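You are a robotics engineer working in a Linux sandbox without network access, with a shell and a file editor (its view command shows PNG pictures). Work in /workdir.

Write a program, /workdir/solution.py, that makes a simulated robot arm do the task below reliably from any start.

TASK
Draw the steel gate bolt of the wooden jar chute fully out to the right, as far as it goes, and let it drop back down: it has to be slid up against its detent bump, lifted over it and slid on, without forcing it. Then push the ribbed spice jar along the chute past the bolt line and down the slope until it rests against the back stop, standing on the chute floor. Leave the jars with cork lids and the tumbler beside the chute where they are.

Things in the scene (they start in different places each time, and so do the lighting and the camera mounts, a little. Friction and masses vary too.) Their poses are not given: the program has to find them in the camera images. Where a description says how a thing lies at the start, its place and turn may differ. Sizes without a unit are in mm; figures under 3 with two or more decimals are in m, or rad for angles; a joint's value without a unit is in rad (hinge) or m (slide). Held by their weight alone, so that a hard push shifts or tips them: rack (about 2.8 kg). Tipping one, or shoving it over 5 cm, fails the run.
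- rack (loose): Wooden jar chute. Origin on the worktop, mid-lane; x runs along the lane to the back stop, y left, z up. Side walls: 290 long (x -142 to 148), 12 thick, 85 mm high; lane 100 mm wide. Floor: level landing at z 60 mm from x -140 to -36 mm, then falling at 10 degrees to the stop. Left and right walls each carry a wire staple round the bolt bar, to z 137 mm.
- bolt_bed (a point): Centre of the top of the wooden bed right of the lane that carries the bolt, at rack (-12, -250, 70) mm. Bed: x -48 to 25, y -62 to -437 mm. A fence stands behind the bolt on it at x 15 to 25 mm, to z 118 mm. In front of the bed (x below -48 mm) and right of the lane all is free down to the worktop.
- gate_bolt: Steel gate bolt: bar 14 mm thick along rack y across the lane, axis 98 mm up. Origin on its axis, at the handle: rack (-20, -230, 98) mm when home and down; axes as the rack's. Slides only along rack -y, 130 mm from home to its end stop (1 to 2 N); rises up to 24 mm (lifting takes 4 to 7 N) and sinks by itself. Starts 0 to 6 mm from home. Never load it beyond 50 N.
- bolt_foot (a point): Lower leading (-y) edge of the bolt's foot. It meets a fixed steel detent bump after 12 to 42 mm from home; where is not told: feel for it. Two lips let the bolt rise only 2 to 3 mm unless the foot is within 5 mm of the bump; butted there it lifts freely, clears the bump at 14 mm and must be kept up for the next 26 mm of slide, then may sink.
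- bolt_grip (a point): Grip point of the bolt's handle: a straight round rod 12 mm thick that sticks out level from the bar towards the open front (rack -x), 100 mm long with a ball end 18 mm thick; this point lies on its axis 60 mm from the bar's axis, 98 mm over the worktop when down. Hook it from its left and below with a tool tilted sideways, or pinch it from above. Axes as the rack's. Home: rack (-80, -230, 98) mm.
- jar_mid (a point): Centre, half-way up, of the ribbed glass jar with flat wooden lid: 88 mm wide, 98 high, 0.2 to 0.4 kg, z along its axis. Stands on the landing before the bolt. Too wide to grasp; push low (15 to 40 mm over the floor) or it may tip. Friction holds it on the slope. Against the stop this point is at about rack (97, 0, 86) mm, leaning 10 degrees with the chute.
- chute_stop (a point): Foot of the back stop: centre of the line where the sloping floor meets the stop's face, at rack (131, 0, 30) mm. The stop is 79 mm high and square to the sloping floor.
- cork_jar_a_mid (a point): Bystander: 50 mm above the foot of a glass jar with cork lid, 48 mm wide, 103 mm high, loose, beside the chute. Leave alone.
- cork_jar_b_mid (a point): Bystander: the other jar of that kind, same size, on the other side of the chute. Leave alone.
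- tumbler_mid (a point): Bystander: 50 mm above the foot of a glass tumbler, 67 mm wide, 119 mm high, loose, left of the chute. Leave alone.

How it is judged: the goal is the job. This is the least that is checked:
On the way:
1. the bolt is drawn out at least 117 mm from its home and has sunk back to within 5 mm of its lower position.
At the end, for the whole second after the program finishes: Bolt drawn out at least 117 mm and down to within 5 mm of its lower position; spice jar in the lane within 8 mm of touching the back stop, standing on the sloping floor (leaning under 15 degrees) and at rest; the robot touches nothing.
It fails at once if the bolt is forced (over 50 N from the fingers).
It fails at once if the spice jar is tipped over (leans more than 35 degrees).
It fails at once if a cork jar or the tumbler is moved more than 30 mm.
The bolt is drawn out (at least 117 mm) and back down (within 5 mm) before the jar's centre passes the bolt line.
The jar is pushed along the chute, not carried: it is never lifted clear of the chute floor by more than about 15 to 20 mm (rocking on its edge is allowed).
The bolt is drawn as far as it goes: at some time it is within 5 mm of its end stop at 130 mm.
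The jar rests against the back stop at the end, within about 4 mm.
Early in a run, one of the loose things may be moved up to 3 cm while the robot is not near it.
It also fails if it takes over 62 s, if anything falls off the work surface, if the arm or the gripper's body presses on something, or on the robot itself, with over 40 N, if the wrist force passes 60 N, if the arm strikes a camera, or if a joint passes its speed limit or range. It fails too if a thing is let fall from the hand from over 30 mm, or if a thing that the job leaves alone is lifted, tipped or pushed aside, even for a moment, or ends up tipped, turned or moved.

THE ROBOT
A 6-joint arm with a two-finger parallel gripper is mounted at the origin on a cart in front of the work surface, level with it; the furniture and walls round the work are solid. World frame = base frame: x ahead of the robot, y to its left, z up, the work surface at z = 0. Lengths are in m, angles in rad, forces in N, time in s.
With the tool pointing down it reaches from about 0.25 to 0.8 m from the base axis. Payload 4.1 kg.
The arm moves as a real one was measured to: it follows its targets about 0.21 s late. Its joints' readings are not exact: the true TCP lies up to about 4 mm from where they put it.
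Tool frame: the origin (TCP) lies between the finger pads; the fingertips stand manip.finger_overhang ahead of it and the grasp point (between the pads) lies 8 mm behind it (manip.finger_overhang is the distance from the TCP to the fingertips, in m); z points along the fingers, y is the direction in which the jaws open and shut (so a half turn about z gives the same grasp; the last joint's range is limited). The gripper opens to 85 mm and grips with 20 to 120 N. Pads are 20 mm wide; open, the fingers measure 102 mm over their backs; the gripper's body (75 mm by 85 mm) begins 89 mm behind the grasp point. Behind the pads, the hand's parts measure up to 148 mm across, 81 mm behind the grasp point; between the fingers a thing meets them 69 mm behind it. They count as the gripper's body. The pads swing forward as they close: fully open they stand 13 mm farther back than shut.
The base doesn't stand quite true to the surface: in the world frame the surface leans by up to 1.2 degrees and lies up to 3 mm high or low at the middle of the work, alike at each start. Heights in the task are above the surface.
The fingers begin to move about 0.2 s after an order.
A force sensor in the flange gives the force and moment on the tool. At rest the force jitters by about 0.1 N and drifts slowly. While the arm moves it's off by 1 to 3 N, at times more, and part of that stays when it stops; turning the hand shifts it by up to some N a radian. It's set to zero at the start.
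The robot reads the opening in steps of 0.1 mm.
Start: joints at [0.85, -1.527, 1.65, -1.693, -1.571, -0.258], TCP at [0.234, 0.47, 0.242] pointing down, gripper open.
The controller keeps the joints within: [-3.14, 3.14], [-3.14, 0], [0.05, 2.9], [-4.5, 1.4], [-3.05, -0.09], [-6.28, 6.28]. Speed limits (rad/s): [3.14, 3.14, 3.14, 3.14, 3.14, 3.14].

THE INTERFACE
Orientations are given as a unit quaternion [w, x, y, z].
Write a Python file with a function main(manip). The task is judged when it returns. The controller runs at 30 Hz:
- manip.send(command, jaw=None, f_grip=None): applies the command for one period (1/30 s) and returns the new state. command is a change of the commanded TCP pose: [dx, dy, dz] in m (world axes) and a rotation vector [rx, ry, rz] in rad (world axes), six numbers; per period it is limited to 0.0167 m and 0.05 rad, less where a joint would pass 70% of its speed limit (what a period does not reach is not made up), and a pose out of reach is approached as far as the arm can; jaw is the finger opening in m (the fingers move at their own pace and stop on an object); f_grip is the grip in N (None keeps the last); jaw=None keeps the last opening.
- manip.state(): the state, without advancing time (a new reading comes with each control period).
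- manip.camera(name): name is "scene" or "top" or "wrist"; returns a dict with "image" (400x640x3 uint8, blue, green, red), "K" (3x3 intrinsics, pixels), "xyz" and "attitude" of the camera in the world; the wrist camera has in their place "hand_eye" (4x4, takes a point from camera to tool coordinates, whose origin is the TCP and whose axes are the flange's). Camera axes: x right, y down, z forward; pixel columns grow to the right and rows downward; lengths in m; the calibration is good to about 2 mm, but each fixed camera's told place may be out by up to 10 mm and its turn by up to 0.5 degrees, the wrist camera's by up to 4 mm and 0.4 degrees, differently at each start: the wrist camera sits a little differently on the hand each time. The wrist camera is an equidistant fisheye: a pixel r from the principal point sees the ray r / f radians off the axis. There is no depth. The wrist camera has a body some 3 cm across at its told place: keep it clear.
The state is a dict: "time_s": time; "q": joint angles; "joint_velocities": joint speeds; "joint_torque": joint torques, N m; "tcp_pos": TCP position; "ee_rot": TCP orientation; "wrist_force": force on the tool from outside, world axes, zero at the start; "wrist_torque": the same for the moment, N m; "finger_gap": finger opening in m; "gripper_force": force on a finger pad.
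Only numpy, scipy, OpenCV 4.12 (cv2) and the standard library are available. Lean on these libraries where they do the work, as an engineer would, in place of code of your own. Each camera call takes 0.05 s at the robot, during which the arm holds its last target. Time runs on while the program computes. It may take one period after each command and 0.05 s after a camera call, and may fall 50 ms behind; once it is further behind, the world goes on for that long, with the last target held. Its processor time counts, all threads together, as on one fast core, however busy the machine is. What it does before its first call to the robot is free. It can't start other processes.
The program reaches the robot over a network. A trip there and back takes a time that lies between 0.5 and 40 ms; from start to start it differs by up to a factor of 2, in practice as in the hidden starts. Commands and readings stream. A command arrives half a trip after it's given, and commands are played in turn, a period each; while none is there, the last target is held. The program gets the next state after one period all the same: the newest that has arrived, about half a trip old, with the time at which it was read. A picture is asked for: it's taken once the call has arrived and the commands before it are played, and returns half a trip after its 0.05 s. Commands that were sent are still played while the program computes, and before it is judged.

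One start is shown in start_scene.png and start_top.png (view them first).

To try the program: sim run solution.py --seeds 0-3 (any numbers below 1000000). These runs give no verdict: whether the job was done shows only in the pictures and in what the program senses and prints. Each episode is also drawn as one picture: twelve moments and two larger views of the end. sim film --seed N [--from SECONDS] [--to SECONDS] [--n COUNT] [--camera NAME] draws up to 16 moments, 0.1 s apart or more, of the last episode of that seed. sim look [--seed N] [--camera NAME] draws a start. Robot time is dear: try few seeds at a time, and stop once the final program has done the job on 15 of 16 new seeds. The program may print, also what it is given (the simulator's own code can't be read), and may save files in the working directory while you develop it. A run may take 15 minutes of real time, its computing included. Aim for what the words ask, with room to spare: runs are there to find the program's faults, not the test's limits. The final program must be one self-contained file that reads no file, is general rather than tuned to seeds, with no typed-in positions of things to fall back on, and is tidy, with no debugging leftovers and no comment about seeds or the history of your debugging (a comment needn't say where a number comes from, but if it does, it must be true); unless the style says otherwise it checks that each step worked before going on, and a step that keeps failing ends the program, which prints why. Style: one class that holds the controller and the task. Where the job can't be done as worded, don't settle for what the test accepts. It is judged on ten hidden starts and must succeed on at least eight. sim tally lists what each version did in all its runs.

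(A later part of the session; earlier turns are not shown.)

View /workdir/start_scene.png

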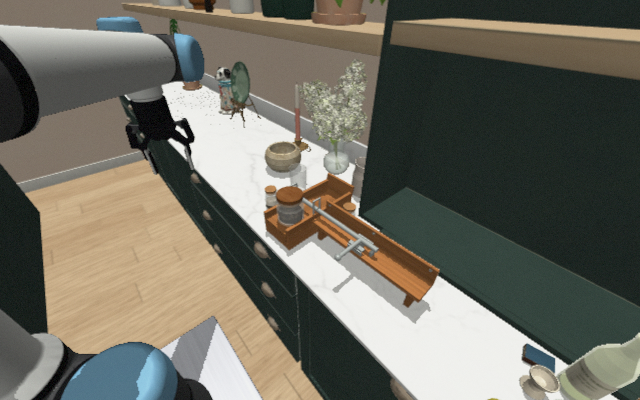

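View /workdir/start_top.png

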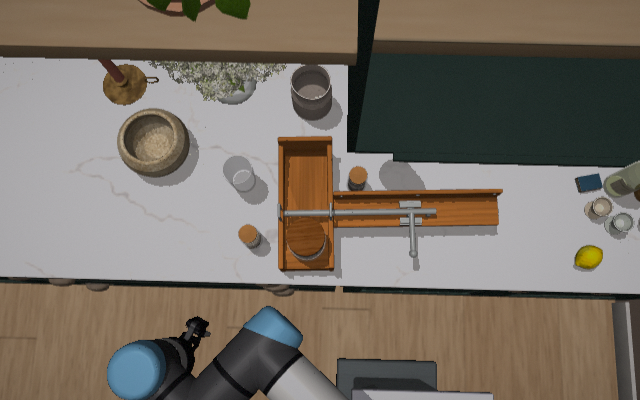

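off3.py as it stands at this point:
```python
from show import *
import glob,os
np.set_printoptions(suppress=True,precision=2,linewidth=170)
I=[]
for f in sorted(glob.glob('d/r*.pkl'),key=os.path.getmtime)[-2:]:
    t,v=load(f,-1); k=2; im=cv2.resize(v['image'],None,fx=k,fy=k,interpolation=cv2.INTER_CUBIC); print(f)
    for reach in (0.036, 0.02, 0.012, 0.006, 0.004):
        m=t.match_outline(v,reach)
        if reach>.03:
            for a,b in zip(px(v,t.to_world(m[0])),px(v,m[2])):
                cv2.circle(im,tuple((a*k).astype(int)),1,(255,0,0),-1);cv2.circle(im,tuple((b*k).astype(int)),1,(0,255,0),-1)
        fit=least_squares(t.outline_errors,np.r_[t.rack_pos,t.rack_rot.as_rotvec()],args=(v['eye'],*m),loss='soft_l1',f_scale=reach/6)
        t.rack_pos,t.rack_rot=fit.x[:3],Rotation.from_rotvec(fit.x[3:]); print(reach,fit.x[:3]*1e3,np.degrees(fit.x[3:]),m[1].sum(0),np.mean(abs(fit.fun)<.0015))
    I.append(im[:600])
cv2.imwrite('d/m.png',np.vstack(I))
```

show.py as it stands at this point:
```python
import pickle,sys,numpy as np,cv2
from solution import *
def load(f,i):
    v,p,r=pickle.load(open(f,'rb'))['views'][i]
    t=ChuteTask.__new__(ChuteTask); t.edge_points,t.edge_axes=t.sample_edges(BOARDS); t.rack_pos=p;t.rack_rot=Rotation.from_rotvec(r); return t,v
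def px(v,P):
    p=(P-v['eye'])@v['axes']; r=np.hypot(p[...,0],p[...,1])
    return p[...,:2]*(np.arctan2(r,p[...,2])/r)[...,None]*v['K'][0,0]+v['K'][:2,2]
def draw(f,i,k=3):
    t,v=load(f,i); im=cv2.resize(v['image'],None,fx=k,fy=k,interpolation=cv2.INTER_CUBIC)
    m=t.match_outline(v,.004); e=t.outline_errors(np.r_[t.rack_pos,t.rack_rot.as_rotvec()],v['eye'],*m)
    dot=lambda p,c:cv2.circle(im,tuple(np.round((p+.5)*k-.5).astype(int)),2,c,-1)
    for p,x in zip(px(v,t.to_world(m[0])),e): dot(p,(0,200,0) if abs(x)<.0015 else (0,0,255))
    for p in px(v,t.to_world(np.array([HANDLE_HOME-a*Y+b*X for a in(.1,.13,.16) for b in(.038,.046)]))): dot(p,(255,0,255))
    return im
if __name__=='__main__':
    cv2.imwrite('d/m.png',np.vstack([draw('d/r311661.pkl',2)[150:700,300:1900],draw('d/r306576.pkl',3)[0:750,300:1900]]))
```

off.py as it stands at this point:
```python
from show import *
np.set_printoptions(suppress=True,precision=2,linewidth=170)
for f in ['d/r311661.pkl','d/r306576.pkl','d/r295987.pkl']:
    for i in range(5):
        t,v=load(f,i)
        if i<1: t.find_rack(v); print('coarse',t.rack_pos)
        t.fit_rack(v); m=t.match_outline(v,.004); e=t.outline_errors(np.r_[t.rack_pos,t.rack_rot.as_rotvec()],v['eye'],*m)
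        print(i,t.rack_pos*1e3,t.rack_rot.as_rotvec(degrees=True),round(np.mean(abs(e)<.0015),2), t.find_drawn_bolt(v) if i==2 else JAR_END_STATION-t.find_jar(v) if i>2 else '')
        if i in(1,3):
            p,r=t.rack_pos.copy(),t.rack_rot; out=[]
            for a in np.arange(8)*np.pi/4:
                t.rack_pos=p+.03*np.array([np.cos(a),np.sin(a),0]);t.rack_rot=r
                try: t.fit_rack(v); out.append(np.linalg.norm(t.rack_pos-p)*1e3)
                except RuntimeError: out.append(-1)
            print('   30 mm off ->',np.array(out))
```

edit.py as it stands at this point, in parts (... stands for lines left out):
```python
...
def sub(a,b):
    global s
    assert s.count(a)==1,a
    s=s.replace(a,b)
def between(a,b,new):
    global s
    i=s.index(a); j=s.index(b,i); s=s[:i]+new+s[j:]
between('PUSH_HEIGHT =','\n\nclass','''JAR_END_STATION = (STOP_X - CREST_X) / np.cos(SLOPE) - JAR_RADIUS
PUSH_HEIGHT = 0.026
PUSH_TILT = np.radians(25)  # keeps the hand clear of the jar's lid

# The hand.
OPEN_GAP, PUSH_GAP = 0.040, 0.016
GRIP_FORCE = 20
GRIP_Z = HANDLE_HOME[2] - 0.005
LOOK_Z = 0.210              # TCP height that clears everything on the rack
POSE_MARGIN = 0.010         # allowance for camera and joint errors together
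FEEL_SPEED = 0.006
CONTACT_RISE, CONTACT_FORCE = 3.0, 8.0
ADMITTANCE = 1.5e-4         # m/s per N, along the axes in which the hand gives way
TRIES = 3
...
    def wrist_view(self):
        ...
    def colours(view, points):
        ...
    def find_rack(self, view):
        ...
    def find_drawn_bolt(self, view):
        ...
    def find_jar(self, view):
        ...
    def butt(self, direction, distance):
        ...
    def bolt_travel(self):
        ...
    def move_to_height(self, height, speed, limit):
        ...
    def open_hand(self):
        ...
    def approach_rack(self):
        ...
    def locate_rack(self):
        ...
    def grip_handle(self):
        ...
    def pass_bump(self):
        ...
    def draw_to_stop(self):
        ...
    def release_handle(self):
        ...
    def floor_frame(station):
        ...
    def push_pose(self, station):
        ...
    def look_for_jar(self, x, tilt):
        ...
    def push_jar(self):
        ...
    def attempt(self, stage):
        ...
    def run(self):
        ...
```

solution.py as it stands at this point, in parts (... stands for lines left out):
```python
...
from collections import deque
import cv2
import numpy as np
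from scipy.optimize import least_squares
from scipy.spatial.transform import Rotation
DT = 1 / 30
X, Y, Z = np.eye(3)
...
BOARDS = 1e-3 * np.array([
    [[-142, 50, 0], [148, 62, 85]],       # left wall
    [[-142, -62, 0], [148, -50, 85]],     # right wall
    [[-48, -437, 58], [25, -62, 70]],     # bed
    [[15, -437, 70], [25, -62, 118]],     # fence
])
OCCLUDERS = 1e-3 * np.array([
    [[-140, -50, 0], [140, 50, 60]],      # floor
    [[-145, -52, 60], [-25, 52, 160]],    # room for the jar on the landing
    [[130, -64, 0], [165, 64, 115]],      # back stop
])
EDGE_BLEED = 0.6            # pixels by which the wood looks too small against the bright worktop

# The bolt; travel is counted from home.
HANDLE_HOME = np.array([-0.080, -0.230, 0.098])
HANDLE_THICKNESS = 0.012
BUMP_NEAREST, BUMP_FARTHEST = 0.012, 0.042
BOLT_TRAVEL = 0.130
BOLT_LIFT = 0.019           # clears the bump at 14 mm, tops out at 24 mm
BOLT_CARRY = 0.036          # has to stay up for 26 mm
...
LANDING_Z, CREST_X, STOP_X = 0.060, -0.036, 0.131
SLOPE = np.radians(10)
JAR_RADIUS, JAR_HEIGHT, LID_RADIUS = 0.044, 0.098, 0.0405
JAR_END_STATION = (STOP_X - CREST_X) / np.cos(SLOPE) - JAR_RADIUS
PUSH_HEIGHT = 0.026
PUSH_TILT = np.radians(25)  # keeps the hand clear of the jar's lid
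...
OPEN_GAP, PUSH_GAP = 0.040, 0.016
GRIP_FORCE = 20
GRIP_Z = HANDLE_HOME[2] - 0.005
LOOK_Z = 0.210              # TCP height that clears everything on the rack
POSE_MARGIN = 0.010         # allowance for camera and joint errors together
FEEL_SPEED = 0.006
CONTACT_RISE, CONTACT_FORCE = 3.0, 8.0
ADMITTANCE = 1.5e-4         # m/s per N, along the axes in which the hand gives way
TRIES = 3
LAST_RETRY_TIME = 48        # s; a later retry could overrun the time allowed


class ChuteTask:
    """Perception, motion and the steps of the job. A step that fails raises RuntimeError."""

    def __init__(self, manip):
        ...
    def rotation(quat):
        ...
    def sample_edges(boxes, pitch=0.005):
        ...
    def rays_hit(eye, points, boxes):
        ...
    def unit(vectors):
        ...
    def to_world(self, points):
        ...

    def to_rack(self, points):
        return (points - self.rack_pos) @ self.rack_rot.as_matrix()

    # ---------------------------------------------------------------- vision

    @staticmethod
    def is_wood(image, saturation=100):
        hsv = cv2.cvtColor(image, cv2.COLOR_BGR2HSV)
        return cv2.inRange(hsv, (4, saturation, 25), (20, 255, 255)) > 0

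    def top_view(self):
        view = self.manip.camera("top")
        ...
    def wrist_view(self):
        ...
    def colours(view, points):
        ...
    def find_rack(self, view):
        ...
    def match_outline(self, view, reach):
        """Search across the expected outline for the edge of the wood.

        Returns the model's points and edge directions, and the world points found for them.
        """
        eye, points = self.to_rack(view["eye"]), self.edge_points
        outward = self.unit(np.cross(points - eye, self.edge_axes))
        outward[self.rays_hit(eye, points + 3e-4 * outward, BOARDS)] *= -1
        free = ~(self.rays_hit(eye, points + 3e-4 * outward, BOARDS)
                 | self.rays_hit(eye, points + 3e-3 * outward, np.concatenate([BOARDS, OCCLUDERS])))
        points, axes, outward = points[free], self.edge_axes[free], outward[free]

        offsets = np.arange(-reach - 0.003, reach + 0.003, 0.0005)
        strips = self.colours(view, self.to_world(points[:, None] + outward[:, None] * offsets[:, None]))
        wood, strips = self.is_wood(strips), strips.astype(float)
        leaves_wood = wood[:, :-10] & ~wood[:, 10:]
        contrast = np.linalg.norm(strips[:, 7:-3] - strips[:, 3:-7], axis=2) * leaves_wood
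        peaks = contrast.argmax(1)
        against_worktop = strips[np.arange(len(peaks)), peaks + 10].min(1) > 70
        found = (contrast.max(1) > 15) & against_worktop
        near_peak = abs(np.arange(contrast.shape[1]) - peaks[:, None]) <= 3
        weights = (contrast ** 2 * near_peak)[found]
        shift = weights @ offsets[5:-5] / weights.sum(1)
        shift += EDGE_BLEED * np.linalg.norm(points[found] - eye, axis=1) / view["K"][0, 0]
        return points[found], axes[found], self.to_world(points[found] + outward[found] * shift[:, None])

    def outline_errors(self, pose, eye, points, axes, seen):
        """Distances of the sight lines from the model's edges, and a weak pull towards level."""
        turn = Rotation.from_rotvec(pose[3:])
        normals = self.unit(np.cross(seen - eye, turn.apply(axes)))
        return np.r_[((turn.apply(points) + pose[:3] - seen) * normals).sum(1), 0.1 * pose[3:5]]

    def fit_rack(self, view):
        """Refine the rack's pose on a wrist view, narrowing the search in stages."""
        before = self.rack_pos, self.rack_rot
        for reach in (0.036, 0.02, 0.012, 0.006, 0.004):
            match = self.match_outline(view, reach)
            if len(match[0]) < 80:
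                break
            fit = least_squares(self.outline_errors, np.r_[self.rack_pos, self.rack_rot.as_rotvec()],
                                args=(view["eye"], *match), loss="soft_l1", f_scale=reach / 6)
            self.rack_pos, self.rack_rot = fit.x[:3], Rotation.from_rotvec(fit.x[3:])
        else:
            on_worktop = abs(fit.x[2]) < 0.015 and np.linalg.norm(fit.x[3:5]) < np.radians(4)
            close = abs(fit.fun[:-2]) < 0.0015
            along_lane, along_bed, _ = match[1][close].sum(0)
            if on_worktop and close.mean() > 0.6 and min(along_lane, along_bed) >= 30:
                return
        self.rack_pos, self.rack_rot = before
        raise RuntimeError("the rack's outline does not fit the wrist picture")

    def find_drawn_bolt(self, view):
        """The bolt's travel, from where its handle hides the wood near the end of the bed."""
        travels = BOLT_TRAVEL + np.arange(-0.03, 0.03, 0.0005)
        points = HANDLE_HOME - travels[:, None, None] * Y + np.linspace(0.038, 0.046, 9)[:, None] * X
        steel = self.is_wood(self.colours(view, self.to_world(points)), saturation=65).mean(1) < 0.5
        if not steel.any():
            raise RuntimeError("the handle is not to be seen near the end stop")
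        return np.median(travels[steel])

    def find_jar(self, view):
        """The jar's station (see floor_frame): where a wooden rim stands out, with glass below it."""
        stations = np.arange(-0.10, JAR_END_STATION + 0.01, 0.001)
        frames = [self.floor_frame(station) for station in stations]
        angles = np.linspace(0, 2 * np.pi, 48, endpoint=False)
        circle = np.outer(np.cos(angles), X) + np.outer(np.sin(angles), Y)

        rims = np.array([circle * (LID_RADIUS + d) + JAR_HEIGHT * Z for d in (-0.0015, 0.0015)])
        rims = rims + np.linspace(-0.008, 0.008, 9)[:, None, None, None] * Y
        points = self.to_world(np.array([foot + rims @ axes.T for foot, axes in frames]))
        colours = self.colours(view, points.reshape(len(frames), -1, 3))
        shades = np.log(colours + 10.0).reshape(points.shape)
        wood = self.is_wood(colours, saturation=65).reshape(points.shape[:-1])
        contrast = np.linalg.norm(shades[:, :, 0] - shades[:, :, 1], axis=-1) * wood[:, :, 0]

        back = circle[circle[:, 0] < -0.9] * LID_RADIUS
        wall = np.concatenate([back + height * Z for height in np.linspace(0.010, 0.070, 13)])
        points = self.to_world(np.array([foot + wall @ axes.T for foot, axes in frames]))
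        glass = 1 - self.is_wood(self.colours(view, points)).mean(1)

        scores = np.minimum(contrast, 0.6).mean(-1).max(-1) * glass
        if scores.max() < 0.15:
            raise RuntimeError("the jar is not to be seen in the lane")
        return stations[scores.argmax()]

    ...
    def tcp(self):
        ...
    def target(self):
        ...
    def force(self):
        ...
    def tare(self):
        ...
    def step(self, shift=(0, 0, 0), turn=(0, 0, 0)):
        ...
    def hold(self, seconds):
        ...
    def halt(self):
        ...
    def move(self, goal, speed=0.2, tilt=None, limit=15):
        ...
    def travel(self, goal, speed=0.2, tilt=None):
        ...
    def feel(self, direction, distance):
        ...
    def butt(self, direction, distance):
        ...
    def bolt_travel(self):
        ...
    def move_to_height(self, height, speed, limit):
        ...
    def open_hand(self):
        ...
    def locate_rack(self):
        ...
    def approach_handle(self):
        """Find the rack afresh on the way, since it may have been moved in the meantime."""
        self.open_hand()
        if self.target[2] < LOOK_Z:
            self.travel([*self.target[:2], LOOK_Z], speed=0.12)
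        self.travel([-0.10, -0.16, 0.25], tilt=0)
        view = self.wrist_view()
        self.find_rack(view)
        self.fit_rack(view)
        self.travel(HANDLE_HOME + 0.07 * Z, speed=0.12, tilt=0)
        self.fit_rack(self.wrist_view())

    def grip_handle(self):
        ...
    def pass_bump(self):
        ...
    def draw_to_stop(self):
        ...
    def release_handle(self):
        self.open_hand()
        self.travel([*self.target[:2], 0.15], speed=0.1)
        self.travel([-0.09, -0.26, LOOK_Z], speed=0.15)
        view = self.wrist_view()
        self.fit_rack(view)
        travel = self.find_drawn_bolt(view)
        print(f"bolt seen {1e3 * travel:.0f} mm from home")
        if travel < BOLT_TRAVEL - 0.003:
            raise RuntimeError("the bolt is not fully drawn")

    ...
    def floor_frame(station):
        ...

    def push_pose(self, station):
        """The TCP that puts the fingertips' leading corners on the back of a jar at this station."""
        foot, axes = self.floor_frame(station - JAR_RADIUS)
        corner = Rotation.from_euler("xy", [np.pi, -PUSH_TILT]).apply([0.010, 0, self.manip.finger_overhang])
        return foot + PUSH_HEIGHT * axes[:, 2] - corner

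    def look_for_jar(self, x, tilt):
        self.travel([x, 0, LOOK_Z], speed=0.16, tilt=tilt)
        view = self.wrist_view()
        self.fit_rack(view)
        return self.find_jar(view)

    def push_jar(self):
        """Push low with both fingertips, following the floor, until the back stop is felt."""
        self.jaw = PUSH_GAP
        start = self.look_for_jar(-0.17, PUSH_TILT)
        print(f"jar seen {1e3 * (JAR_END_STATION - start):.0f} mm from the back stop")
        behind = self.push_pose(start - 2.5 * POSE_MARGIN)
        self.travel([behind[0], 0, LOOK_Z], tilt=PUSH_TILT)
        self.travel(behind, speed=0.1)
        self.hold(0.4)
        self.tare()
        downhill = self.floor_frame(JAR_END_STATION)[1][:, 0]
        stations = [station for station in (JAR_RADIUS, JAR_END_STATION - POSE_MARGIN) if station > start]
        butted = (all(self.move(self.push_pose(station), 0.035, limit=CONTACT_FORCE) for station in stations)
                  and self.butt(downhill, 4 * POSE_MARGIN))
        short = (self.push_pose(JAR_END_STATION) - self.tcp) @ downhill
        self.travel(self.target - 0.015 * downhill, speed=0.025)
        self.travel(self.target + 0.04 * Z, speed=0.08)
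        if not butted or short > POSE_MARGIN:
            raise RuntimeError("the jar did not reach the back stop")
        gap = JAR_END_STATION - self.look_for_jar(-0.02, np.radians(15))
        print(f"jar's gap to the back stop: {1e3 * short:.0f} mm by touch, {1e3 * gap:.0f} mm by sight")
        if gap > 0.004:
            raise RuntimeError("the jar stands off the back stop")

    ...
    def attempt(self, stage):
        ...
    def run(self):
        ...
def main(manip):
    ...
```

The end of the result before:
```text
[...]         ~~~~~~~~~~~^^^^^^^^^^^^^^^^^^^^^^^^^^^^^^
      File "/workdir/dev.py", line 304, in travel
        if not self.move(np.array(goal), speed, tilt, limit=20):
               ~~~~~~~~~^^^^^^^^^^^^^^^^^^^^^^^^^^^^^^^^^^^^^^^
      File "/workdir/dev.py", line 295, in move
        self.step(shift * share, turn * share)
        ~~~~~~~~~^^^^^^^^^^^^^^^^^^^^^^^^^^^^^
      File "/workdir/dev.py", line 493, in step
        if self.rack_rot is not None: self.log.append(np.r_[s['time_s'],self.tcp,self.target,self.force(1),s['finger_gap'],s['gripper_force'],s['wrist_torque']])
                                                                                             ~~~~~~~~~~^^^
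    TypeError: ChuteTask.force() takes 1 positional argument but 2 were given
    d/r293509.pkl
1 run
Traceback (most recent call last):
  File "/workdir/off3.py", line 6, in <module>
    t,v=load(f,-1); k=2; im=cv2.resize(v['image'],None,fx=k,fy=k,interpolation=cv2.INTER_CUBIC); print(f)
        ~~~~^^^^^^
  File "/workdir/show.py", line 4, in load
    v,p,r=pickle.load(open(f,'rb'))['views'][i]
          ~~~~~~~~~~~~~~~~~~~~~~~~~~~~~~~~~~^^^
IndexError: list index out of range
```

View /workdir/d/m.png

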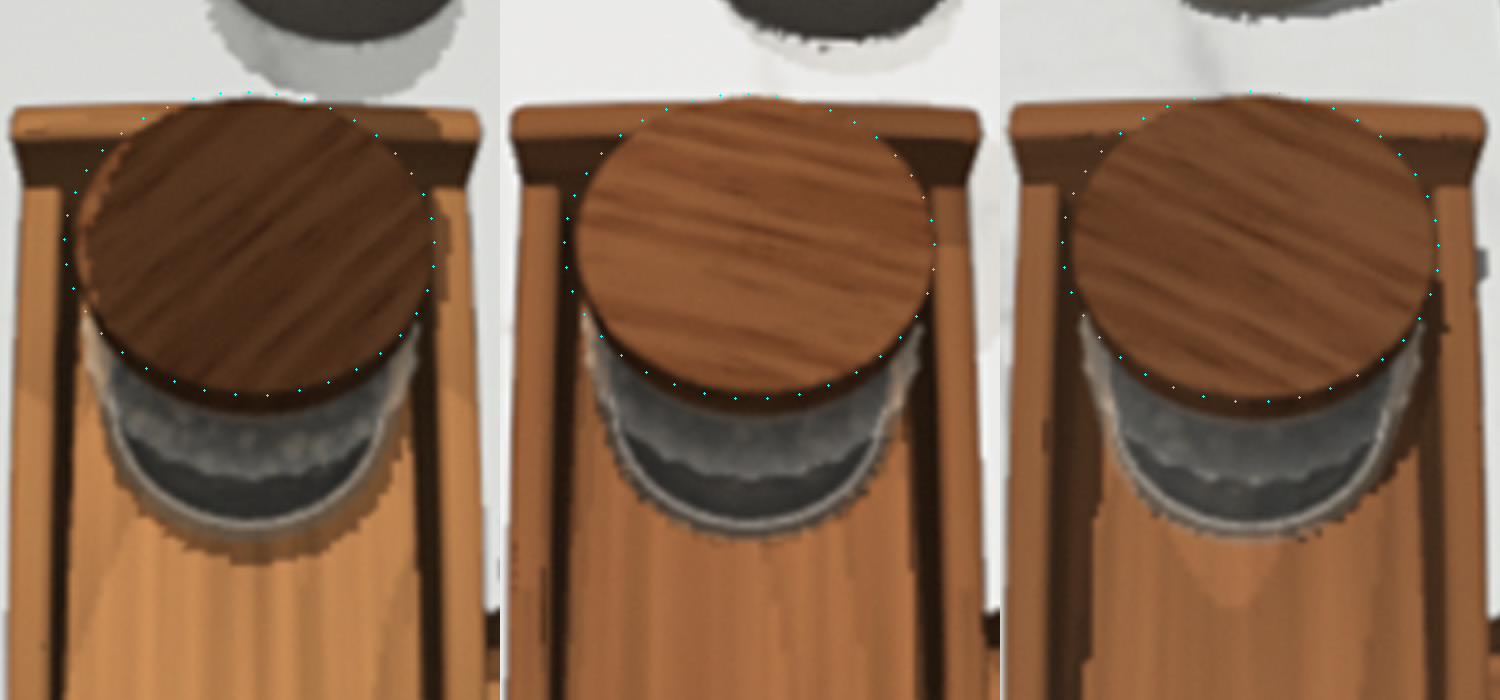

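```bash
cd /workdir; sed -i 's/self.force(1)/self.force()/' tail.txt; cat solution.py tail.txt | sed 's/^TRIES = 3/TRIES = 1/' > dev.py; sim run dev.py --seeds 100; sim run dev.py --seeds 103; python3 off3.py
```

View /workdir/d/m.png

```text
seed 100: ran (44.83 s, 0.47 s of it while the program computed)
  peaks (forces smoothed over 0.04 s; joint_speed as a share of its limit): {'wrist_N': 9.09, 'joint_speed': 0.33}
  printed:
      fit t=2.7 [558.3, 301.9, 2.4] [0.01, -0.32, -3.14] 204 0.99
      fit t=4.2 [559.1, 302.3, 2.5] [-0.02, -0.71, -3.09] 190 1.0
    bump felt at 43 mm
    end stop felt at 132 mm
      fit t=27.7 [559.6, 301.9, 2.1] [-0.25, -0.72, -3.1] 182 0.98
    bolt seen 132 mm from home
      fit t=29.9 [558.0, 303.2, 2.5] [0.81, -2.02, -3.12] 199 0.96
    jar seen 170 mm from the back stop
      fit t=43.4 [558.0, 303.2, 2.5] [0.81, -2.02, -3.12] 208 0.98
    push_jar, try 1 of 1: the rack's outline does not fit the wrist picture
    stopped: push_jar keeps failing
    d/r277696.pkl
seed 100 drawn, picture: /workdir/pics/film_18_100.png
1 run
seed 103: ran (30.57 s, 0.4 s of it while the program computed)
  peaks (forces smoothed over 0.04 s; joint_speed as a share of its limit): {'wrist_N': 7.5, 'joint_speed': 0.22}
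  printed:
      fit t=2.9 [549.0, 265.4, 0.5] [-0.19, -0.44, 9.63] 194 0.99
      fit t=4.6 [549.9, 265.9, 0.6] [-0.24, -0.85, 9.7] 180 0.99
    bump felt at 37 mm
    end stop felt at 130 mm
      fit t=27.0 [550.7, 265.5, 0.3] [-0.41, -1.05, 9.72] 171 0.96
    bolt seen 132 mm from home
      fit t=29.1 [550.7, 265.5, 0.3] [-0.41, -1.05, 9.72] 93 0.6
    push_jar, try 1 of 1: the rack's outline does not fit the wrist picture
    stopped: push_jar keeps failing
    d/r293509.pkl
seed 103 drawn, picture: /workdir/pics/film_19_103.png
1 run
d/r277696.pkl
0.036 [614.84 297.66  -5.13] [ -3.45 -25.78  -4.07] [ 62. 146.  15.] 0.23555555555555555
0.02 [569.29 306.34  13.  ] [ 2.82 17.5  -6.27] [ 70. 139.   8.] 0.1872146118721461
0.012 [591.43 311.89  20.49] [  3.03  12.58 -10.04] [49. 62.  4.] 0.2905982905982906
0.006 [596.33 313.02  20.33] [  2.73  10.42 -10.63] [44. 53. 10.] 0.3302752293577982
0.004 [598.78 312.94  17.44] [  2.26   8.62 -10.83] [40. 46.  8.] 0.3958333333333333
d/r293509.pkl
0.036 [550.22 265.3    1.19] [ 0.69 -1.89 10.41] [51. 36. 21.] 0.6818181818181818
0.02 [549.01 265.5    0.71] [ 0.55 -1.09  9.77] [81. 29. 21.] 0.849624060150376
0.012 [548.94 265.63   1.05] [ 0.59 -1.25  9.76] [81. 31. 20.] 0.8656716417910447
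0.006 [549.59 265.86   1.25] [ 0.58 -1.73  9.63] [81. 27. 18.] 0.90625
0.004 [549.72 265.97   1.4 ] [ 0.59 -1.83  9.63] [78. 26. 19.] 0.92
```

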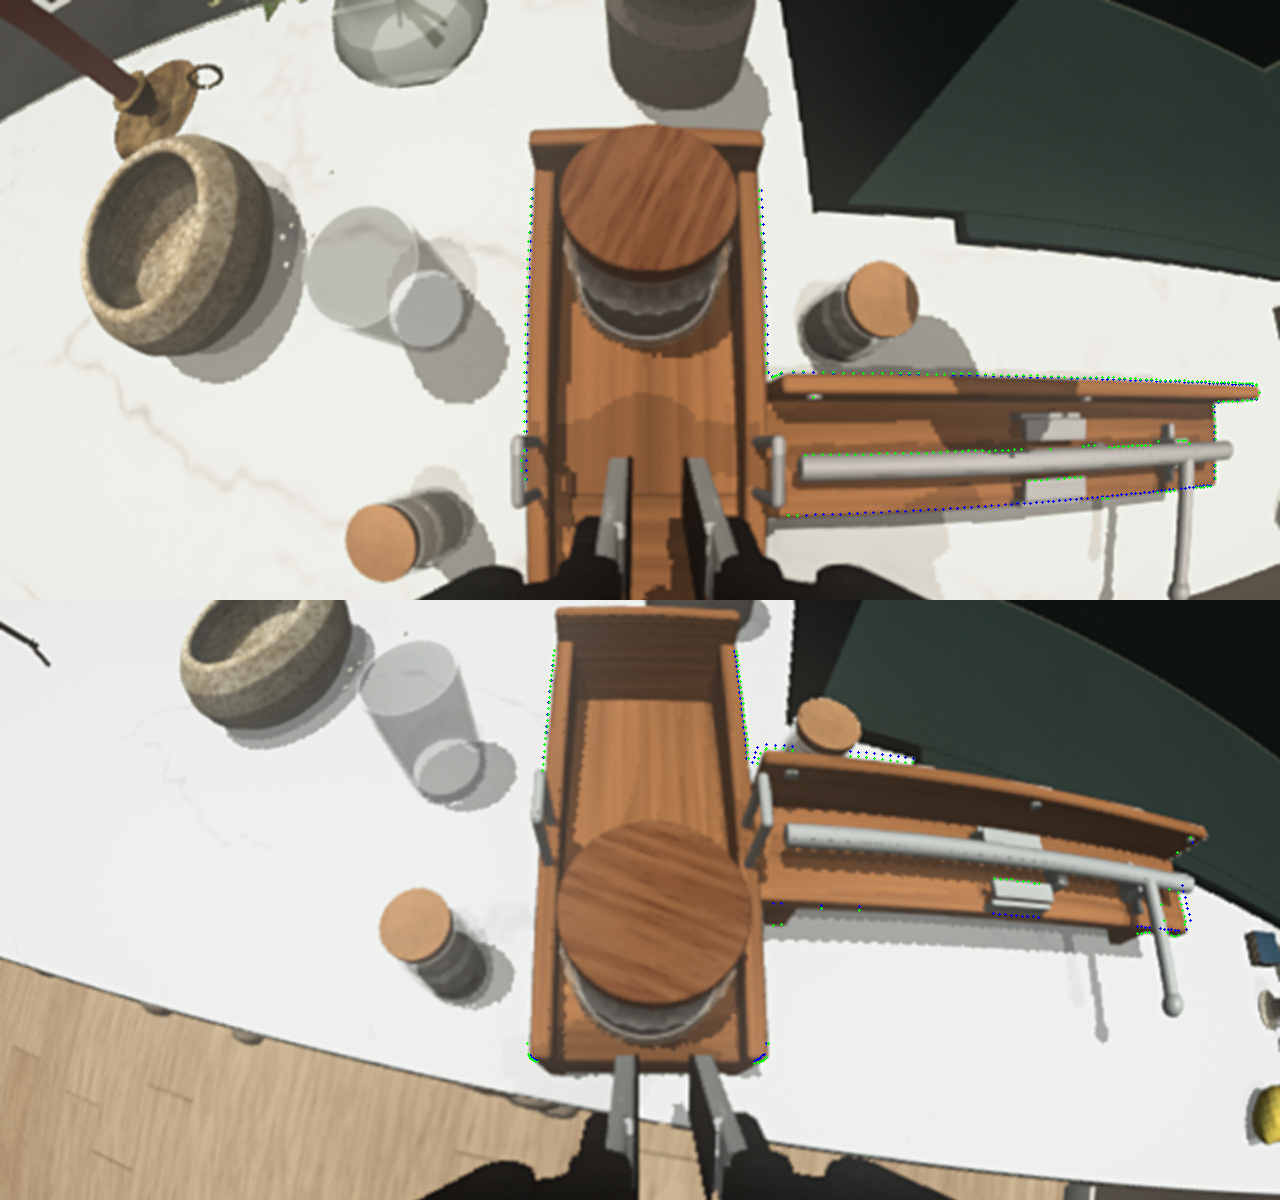

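```bash
cd /workdir; python3 -c "
from show import *
np.set_printoptions(linewidth=200)
for f,i in(('d/r293509.pkl',3),('d/r293509.pkl',0),('d/r306576.pkl',3)):
  t,v=load(f,i)
  for y in (-.15,-.33):
    p=px(v,t.to_world(np.array([-.048,y,.058]))).astype(int); s=v['image'][p[1]-10:p[1]+9,p[0]:p[0]+1]
    print(f,i,y);print(cv2.cvtColor(s,cv2.COLOR_BGR2HSV)[:,0].T)
"
```

```text
d/r293509.pkl 3 -0.15
[[ 14  14  13  13  13  13  13  13  13  12  12  13  14  18  30  30  30  38  38]
 [137 139 136 135 135 135 136 135 135 129 110  88  61  23   6   4   8   8   6]
 [197 197 191 181 178 180 186 191 183 148  97  75  84 109 128 129 128 136 161]]
d/r293509.pkl 3 -0.33
[[ 13  14  13  13  14  14  13  13  13  13  12  12  14  21  40  45  40  45  45]
 [140 139 140 141 140 140 140 139 139 139 132 106  59  17   6   4   6   7   3]
 [162 167 173 183 189 193 195 192 185 163 114  70  74 107 126 126 132 154 165]]
d/r293509.pkl 0 -0.15
[[ 13  13  13  13  13  13  13  13  13  13  13  14  38  75  45  40  45  45  45]
 [132 132 132 132 128 128 128 129 131 134 111  34   5   2   2   3   2   2   2]
 [181 187 185 178 169 167 167 170 175 177 165 180 217 236 236 235 234 235 235]]
d/r293509.pkl 0 -0.33
[[ 13  13  14  14  14  14  14  14  14  13  13  80  60  45  45  45  30  30  45]
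 [129 130 130 130 131 131 129 131 133 114  37   3   1   2   2   2   1   1   2]
 [182 187 194 200 203 205 207 204 199 192 212 244 244 243 243 243 242 242 243]]
d/r306576.pkl 3 -0.15
[[ 11  11  11  11  11  11  11  11  11  11  14  15  15  15  16  16  17  17  16]
 [146 146 145 144 144 143 139 119 103  95  71  44  32  29  30  30  29  32  30]
 [168 166 164 163 167 164 134  94  77  78 100 128 142 143 143 143 142 144 144]]
d/r306576.pkl 3 -0.33
[[ 12  11  11  11  11  11  11  11  11  11  13  14  17  16  17  18  17  17  18]
 [143 143 144 141 139 139 137 132 114  97  71  38  29  30  29  30  32  29  30]
 [171 173 170 159 154 158 154 131  96  79  94 129 142 143 142 143 143 143 143]]
```

```bash
cd /workdir; cat > edit8.py <<'E'
exec(open('edit.py').read().split("between('PUSH_HEIGHT")[0])
between('        wood, strips =','        weights =','''        wood, strips = self.is_wood(strips, FADED_SATURATION), strips.astype(float)
        change = strips[:, 7:-3] - strips[:, 3:-7]
        # From wood on to something pale; blue falls only where lit wood turns into shaded wood.
        leaves_wood = wood[:, :-10] & ~wood[:, 10:] & (strips[:, 10:].min(2) > 70) & (change[..., 0] > -5)
        contrast = np.linalg.norm(change, axis=2) * leaves_wood
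        found = contrast.max(1) > 15
        # The outermost edge counts: those farther in belong to the steel parts.
        index = np.arange(contrast.shape[1])
        outermost = (index * (contrast > 15)).max(1, keepdims=True)
        peaks = (contrast * (index > outermost - 10)).argmax(1)
        near_peak = abs(index - peaks[:, None]) <= 3
''')
s=s.replace('saturation=65','FADED_SATURATION').replace('saturation=100','saturation=WOOD_SATURATION')
sub('EDGE_BLEED = 0.6 ','''WOOD_SATURATION = 100
FADED_SATURATION = 65       # wood under glare or at a blurred edge
EDGE_BLEED = 0.6 ''')
between('    def fit_rack','    def find_drawn_bolt','''    def fit_rack(self, view, doubt):
        """Refine the rack's pose, which is out by less than doubt, narrowing the search in stages.

        The wide stages only slide and turn it on the worktop; the narrow ones free height and lean.
        """
        before = self.rack_pos, self.rack_rot
        planar, full = np.eye(6)[[0, 1, 5]], np.eye(6)
        for reach, freedom in ((doubt, planar), (doubt, planar), (0.012, planar), (0.008, full), (0.004, full)):
            pose = np.r_[self.rack_pos, self.rack_rot.as_rotvec()]
            points, axes, seen = self.match_outline(view, reach)
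            if len(points) < 60:
                break
            fit = least_squares(lambda x: self.outline_errors(pose + x @ freedom, view["eye"], points, axes, seen),
                                np.zeros(len(freedom)), loss="soft_l1", f_scale=min(reach / 6, 0.002))
            pose += fit.x @ freedom
            self.rack_pos, self.rack_rot = pose[:3], Rotation.from_rotvec(pose[3:])
        else:
            on_worktop = abs(pose[2]) < 0.018 and np.linalg.norm(pose[3:5]) < np.radians(4)
            close = abs(fit.fun[:-2]) < 0.0015
            along_lane, along_bed, _ = axes[close].sum(0)
            if on_worktop and close.mean() > 0.6 and min(along_lane, along_bed) >= 30:
                return
        self.rack_pos, self.rack_rot = before
        raise RuntimeError("the rack's outline does not fit the wrist picture")

''')
sub('''        self.find_rack(view)
        self.fit_rack(view)''','''        self.find_rack(view)
        self.fit_rack(view, doubt=0.025)''')
sub('self.fit_rack(self.wrist_view())','self.fit_rack(self.wrist_view(), doubt=0.036)')
sub('''        self.fit_rack(view)
        travel =''','''        self.fit_rack(view, doubt=0.015)
        travel =''')
between('    def look_for_jar','    def push_jar','')
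sub('''        start = self.look_for_jar(-0.17, PUSH_TILT)
''','''        self.travel([-0.17, 0, LOOK_Z], speed=0.16, tilt=PUSH_TILT)
        start = self.find_jar(self.wrist_view())
''')
sub('''        gap = JAR_END_STATION - self.look_for_jar(-0.02, np.radians(15))
''','''
        self.travel([-0.02, 0, LOOK_Z], speed=0.16, tilt=np.radians(15))
        view = self.wrist_view()
        self.fit_rack(view, doubt=0.015)
        gap = JAR_END_STATION - self.find_jar(view)
''')
sub('LAST_RETRY_TIME = 48','LAST_RETRY_TIME = 47')
open('solution.py','w').write(s)
E
python3 edit8.py; cat > off.py <<'E'
from show import *
import glob,time
np.set_printoptions(suppress=True,precision=1,linewidth=190)
for f in sorted(glob.glob('d/r*.pkl')):
    n=len(pickle.load(open(f,'rb'))['views'])
    if '310837' in f: continue
    t,_=load(f,0); print(f)
    for i in range(n):
        _,v=load(f,i); t0=time.time()
        if i==0: t.find_rack(v)
        if i==3: print('   jar',round(1e3*(JAR_END_STATION-t.find_jar(v)))); continue
        t.fit_rack(v,[.025,.036,.015,0,.015][i]); dt=time.time()-t0; m=t.match_outline(v,.004); e=t.outline_errors(np.r_[t.rack_pos,t.rack_rot.as_rotvec()],v['eye'],*m); out=''
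        if i==1:
            p,r=t.rack_pos.copy(),t.rack_rot; out=[]
            for a in np.arange(8)*np.pi/4:
                t.rack_pos=p+.03*np.array([np.cos(a),np.sin(a),0]);t.rack_rot=r
                try: t.fit_rack(v,.036); out.append(np.linalg.norm(t.rack_pos-p)*1e3)
                except RuntimeError: out.append(-1)
            t.rack_pos,t.rack_rot=p,r; out=np.array(out)
        print('  ',i,t.rack_pos*1e3,t.rack_rot.as_rotvec(degrees=True),m[1].sum(0),round(np.mean(abs(e)<.0015),2),'%.2fs'%dt, round(1e3*t.find_drawn_bolt(v),1) if i==2 else round(1e3*(JAR_END_STATION-t.find_jar(v)),1) if i>2 else out)
E
python3 off.py
```

```text
d/r277696.pkl
   0 [559.  301.5   2.4] [ 0.  -0.7 -3.2] [ 78. 130.  26.] 1.0 0.24s 
   1 [559.3 302.    2.5] [-0.  -0.8 -3.1] [ 69. 120.  22.] 1.0 0.05s [0. 0. 0. 0. 0. 0. 0. 0.]
   2 [560.  301.7   1.9] [-0.3 -1.  -3.1] [ 70. 118.  25.] 0.97 0.05s 131.3
   jar 175
   4 [555.4 304.4   4.2] [ 0.9 -0.5 -3.1] [ 63. 133.  14.] 0.98 0.05s -1.4
d/r284976.pkl
   0 [563.8 290.1   0.1] [-0.  -0.8  0.7] [ 79. 130.  26.] 0.98 0.23s 
   1 [564.8 291.   -0. ] [-0.2 -1.   0.7] [ 71. 118.  23.] 0.99 0.05s [0. 0. 0. 0. 0. 0. 0. 0.]
   2 [565.4 290.7  -0.1] [-0.4 -1.1  0.7] [ 71. 115.  25.] 0.98 0.05s 132.5
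   jar 179
   4 [560.7 292.5   3.5] [ 0.9 -0.5  0.8] [ 62. 133.  14.] 0.97 0.05s -1.4
d/r290946.pkl
   0 [545.9 290.2   4.7] [ 0.1 -0.3  2.3] [ 78. 129.  23.] 1.0 0.24s 
   1 [546.7 290.6   4.7] [-0.1 -0.8  2.3] [ 65. 117.  19.] 0.99 0.05s [0. 0. 0. 0. 0. 0. 0. 0.]
   2 [547.3 290.2   4.9] [-0.2 -0.9  2.3] [ 68. 114.  20.] 0.98 0.05s 131.8
   jar 177
   4 [543.  291.7   7.8] [ 1.  -0.1  2.4] [ 62. 132.  14.] 0.99 0.05s 0.6
d/r293509.pkl
   0 [549.4 265.2   0.8] [-0.1 -0.5  9.6] [ 78. 129.  25.] 1.0 0.23s 
   1 [550.1 266.2   0.4] [-0.3 -0.9  9.7] [ 67. 117.  22.] 0.99 0.05s [0. 0. 0. 0. 0. 0. 0. 0.]
   2 [550.9 265.7   0.2] [-0.5 -1.   9.7] [ 68. 116.  24.] 0.97 0.04s 131.8
   jar 180
d/r295987.pkl
   0 [537.7 279.3   0.3] [-0.1 -0.7 -2.3] [ 79. 131.  16.] 0.98 0.23s 
   1 [538.9 280.   -0.2] [-0.3 -1.2 -2.3] [ 74. 119.  15.] 0.99 0.05s [0. 0. 0. 0. 0. 0. 0. 0.]
   2 [539.3 279.6  -0.5] [-0.6 -1.1 -2.3] [ 71. 113.  16.] 0.98 0.05s 132.3
   jar 182
   4 [534.2 281.6   2.7] [ 0.8 -0.2 -2.3] [ 62. 132.  14.] 1.0 0.05s -1.4
d/r306576.pkl
   0 [547.4 286.2   1.8] [-0.2  0.1 11.3] [ 77. 178.  26.] 0.82 0.25s 
   1 [550.3 287.2   2.1] [-0.1 -1.1 11.2] [ 68. 110.  23.] 0.96 0.05s [0. 0. 0. 0. 0. 0. 0. 0.]
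   2 [549.3 287.3   1. ] [-0.9 -1.  11.3] [ 67. 103.  24.] 0.95 0.04s 132.5
   jar 172
   4 [547.3 288.2   5.7] [ 1.  -0.4 11.3] [ 61. 114.  13.] 0.98 0.05s 0.6
d/r306915.pkl
   0 [545.9 300.4   1.5] [-0.2 -0.3  0.1] [ 79. 126.  22.] 1.0 0.23s 
   1 [546.7 300.8   1.8] [-0.2 -0.8  0.2] [ 69. 117.  18.] 1.0 0.05s [0. 0. 0. 0. 0. 0. 0. 0.]
   2 [546.8 300.6   1.4] [-0.5 -0.8  0.1] [ 70. 112.  20.] 0.98 0.05s 132.3
   jar 183
   4 [543.5 301.4   4.9] [ 0.7 -0.2  0.2] [ 62. 133.  14.] 0.99 0.05s -1.4
d/r309643.pkl
   0 [556.  283.8  -1.7] [-0.   0.3 -2.1] [ 78. 194.  26.] 0.96 0.23s 
   1 [558.9 283.4  -1.1] [ 0.  -0.9 -2.1] [ 66. 122.  22.] 0.99 0.05s [0. 0. 0. 0. 0. 0. 0. 0.]
   2 [559.  283.4  -1.4] [-0.3 -1.  -2.1] [ 68. 117.  24.] 0.98 0.04s 131.8
   jar 172
   4 [556.3 285.    2.1] [ 1.  -0.2 -2. ] [ 62. 133.  14.] 0.98 0.04s -0.4
d/r311661.pkl
   0 [536.8 286.9   3.6] [ 0.4 -0.6 -3.2] [ 78. 130.  15.] 0.99 0.22s 
   1 [537.5 286.9   3.7] [ 0.2 -1.  -3.2] [ 78. 121.  14.] 0.99 0.05s [0. 0. 0. 0. 0. 0. 0. 0.]
   2 [538.1 286.7   3.6] [-0.  -1.  -3.2] [ 73. 115.  15.] 0.97 0.05s 131.8
   jar 177
   4 [534.2 288.4   4.7] [ 1.3 -0.2 -3.1] [ 62. 132.  14.] 0.98 0.05s -0.4
```

```bash
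cd /workdir; python3 -m pyflakes solution.py 2>/dev/null; awk 'length>120' solution.py; sim run solution.py --seeds 200-207 | grep -v printed
```

```text
seed 200: ran (43.26 s, 0.38 s of it while the program computed)
  peaks (forces smoothed over 0.04 s; joint_speed as a share of its limit): {'wrist_N': 7.47, 'joint_speed': 0.33}
    bump felt at 33 mm
    end stop felt at 135 mm
    bolt seen 132 mm from home
    jar seen 175 mm from the back stop
    jar's gap to the back stop: -2 mm by touch, -2 mm by sight
    done
seed 201: ran (42.93 s, 0.35 s of it while the program computed)
  peaks (forces smoothed over 0.04 s; joint_speed as a share of its limit): {'wrist_N': 9.07, 'joint_speed': 0.35}
    bump felt at 35 mm
    end stop felt at 133 mm
    bolt seen 132 mm from home
    jar seen 183 mm from the back stop
    jar's gap to the back stop: 1 mm by touch, -1 mm by sight
    done
seed 202: ran (42.47 s, 0.39 s of it while the program computed)
  peaks (forces smoothed over 0.04 s; joint_speed as a share of its limit): {'wrist_N': 8.07, 'joint_speed': 0.35}
    bump felt at 25 mm
    end stop felt at 134 mm
    bolt seen 133 mm from home
    jar seen 175 mm from the back stop
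    jar's gap to the back stop: -3 mm by touch, -0 mm by sight
    done
seed 203: ran (40.96 s, 0.38 s of it while the program computed)
  peaks (forces smoothed over 0.04 s; joint_speed as a share of its limit): {'wrist_N': 9.31, 'joint_speed': 0.35}
    bump felt at 23 mm
    end stop felt at 132 mm
    bolt seen 132 mm from home
    jar seen 175 mm from the back stop
    jar's gap to the back stop: 1 mm by touch, -0 mm by sight
    done
seed 204: ran (40.78 s, 0.38 s of it while the program computed)
  peaks (forces smoothed over 0.04 s; joint_speed as a share of its limit): {'wrist_N': 8.28, 'joint_speed': 0.33}
    bump felt at 15 mm
    end stop felt at 134 mm
    bolt seen 132 mm from home
    jar seen 182 mm from the back stop
    jar's gap to the back stop: -2 mm by touch, -0 mm by sight
    done
seed 205: ran (41.72 s, 0.41 s of it while the program computed)
  peaks (forces smoothed over 0.04 s; joint_speed as a share of its limit): {'wrist_N': 9.24, 'joint_speed': 0.35}
    bump felt at 28 mm
    end stop felt at 134 mm
    bolt seen 132 mm from home
    jar seen 180 mm from the back stop
    jar's gap to the back stop: 3 mm by touch, -0 mm by sight
    done
seed 206: ran (43.59 s, 0.38 s of it while the program computed)
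  peaks (forces smoothed over 0.04 s; joint_speed as a share of its limit): {'wrist_N': 9.51, 'joint_speed': 0.33}
    bump felt at 41 mm
    end stop felt at 132 mm
    bolt seen 132 mm from home
    jar seen 171 mm from the back stop
    jar's gap to the back stop: -0 mm by touch, -0 mm by sight
    done
seed 207: ran (43.45 s, 0.4 s of it while the program computed)
  peaks (forces smoothed over 0.04 s; joint_speed as a share of its limit): {'wrist_N': 7.87, 'joint_speed': 0.35}
    bump felt at 41 mm
    end stop felt at 135 mm
    bolt seen 132 mm from home
    jar seen 174 mm from the back stop
    jar's gap to the back stop: 3 mm by touch, -0 mm by sight
    done
seed 200 drawn, picture: /workdir/pics/film_27_200.png
seed 201 drawn, picture: /workdir/pics/film_27_201.png
seed 202 drawn, picture: /workdir/pics/film_27_202.png
seed 203 drawn, picture: /workdir/pics/film_27_203.png
seed 204 drawn, picture: /workdir/pics/film_27_204.png
seed 205 drawn, picture: /workdir/pics/film_27_205.png
seed 206 drawn, picture: /workdir/pics/film_27_206.png
seed 207 drawn, picture: /workdir/pics/film_27_207.png
8 run
```

```bash
cd /workdir; sim run solution.py --seeds 208-215 | grep -v -e printed -e drawn; python3 -c "
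import cv2,glob,numpy as np
T=[]
for s in range(200,216):
    im=cv2.imread(glob.glob('pics/film_*_%d.png'%s)[0])
    a=im[780:1000,780:1140].copy(); cv2.putText(a,str(s),(3,15),0,.5,(0,0,255),2)
    b=np.vstack([cv2.resize(im[y+85:y+180,x+105:x+225],(130,110),interpolation=cv2.INTER_CUBIC) for x,y in((0,0),(900,450))])
    T.append(np.hstack([a,b]))
cv2.imwrite('d/m.png',np.vstack([np.hstack(T[i:i+4]) for i in range(0,16,4)]))"; sim tally
```

View /workdir/d/m.png

```text
seed 208: ran (42.94 s, 0.39 s of it while the program computed)
  peaks (forces smoothed over 0.04 s; joint_speed as a share of its limit): {'wrist_N': 7.59, 'joint_speed': 0.35}
    bump felt at 40 mm
    end stop felt at 130 mm
    bolt seen 132 mm from home
    jar seen 175 mm from the back stop
    jar's gap to the back stop: 1 mm by touch, -0 mm by sight
    done
seed 209: ran (40.93 s, 0.42 s of it while the program computed)
  peaks (forces smoothed over 0.04 s; joint_speed as a share of its limit): {'wrist_N': 10.39, 'joint_speed': 0.33}
    bump felt at 19 mm
    end stop felt at 134 mm
    bolt seen 132 mm from home
    jar seen 175 mm from the back stop
    jar's gap to the back stop: -1 mm by touch, -0 mm by sight
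    done
seed 210: ran (39.88 s, 0.4 s of it while the program computed)
  peaks (forces smoothed over 0.04 s; joint_speed as a share of its limit): {'wrist_N': 10.29, 'joint_speed': 0.34}
    bump felt at 12 mm
    end stop felt at 130 mm
    bolt seen 132 mm from home
    jar seen 178 mm from the back stop
    jar's gap to the back stop: -3 mm by touch, -0 mm by sight
    done
seed 211: ran (41.31 s, 0.4 s of it while the program computed)
  peaks (forces smoothed over 0.04 s; joint_speed as a share of its limit): {'wrist_N': 7.79, 'joint_speed': 0.36}
    bump felt at 24 mm
    end stop felt at 133 mm
    bolt seen 132 mm from home
    jar seen 174 mm from the back stop
    jar's gap to the back stop: 1 mm by touch, -0 mm by sight
    done
seed 212: ran (42.37 s, 0.39 s of it while the program computed)
  peaks (forces smoothed over 0.04 s; joint_speed as a share of its limit): {'wrist_N': 7.98, 'joint_speed': 0.34}
    bump felt at 21 mm
    end stop felt at 134 mm
    bolt seen 132 mm from home
    jar seen 172 mm from the back stop
    jar's gap to the back stop: -7 mm by touch, 1 mm by sight
    done
seed 213: ran (41.41 s, 0.36 s of it while the program computed)
  peaks (forces smoothed over 0.04 s; joint_speed as a share of its limit): {'wrist_N': 8.83, 'joint_speed': 0.34}
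    bump felt at 26 mm
    end stop felt at 132 mm
    bolt seen 132 mm from home
    jar seen 175 mm from the back stop
    jar's gap to the back stop: 1 mm by touch, -0 mm by sight
    done
seed 214: ran (41.32 s, 0.41 s of it while the program computed)
  peaks (forces smoothed over 0.04 s; joint_speed as a share of its limit): {'wrist_N': 8.97, 'joint_speed': 0.36}
    bump felt at 27 mm
    end stop felt at 131 mm
    bolt seen 132 mm from home
    jar seen 172 mm from the back stop
    jar's gap to the back stop: 1 mm by touch, -0 mm by sight
    done
seed 215: ran (42.53 s, 0.38 s of it while the program computed)
  peaks (forces smoothed over 0.04 s; joint_speed as a share of its limit): {'wrist_N': 7.97, 'joint_speed': 0.34}
    bump felt at 30 mm
    end stop felt at 132 mm
    bolt seen 132 mm from home
    jar seen 177 mm from the back stop
    jar's gap to the back stop: -1 mm by touch, 1 mm by sight
    done
8 run
version 1, probe.py: 2 runs, on seeds 0-1; peak wrist force 0 N, highest fall 0 mm, largest shift of a thing to be left alone 0 mm
version 2, probe.py: 1 runs, on seeds 3; peak wrist force 0 N, highest fall 0 mm, largest shift of a thing to be left alone 0 mm
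version 3, dev.py: 1 runs, on seeds 3; peak wrist force 10 N, highest fall 0 mm, largest shift of a thing to be left alone 0 mm
version 4, dev.py: 3 runs, on seeds 0-2; peak wrist force 9 N, highest fall 0 mm, largest shift of a thing to be left alone 0 mm
version 5, dev.py: 4 runs, on seeds 4-7; peak wrist force 10 N, highest fall 0 mm, largest shift of a thing to be left alone 0 mm
version 6, solution.py: 4 runs, on seeds 100-103; peak wrist force 10 N, highest fall 0 mm, largest shift of a thing to be left alone 0 mm
version 7, dev.py: 2 runs, on seeds 100,103; peak wrist force 0 N, highest fall 0 mm, largest shift of a thing to be left alone 0 mm
version 8, dev.py: 2 runs, on seeds 100,103; peak wrist force 9 N, highest fall 0 mm, largest shift of a thing to be left alone 0 mm
version 9, solution.py as it stands: 16 runs, on seeds 200-215; peak wrist force 10 N, highest fall 0 mm, largest shift of a thing to be left alone 0 mm
```

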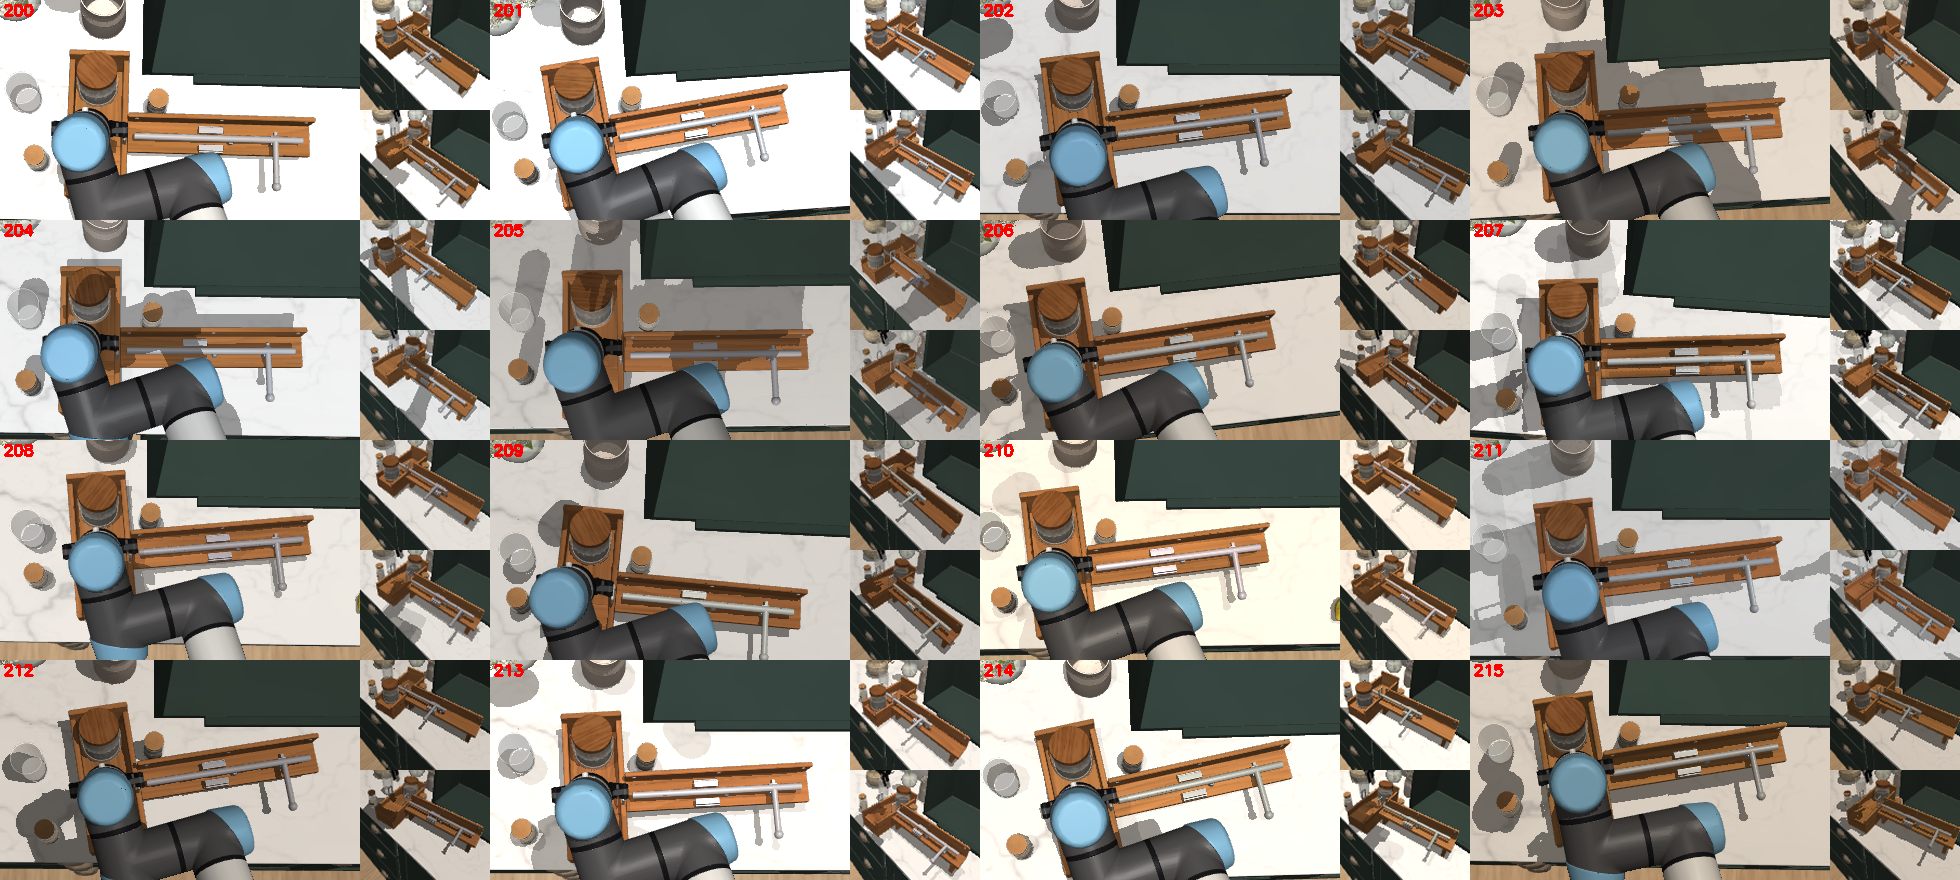

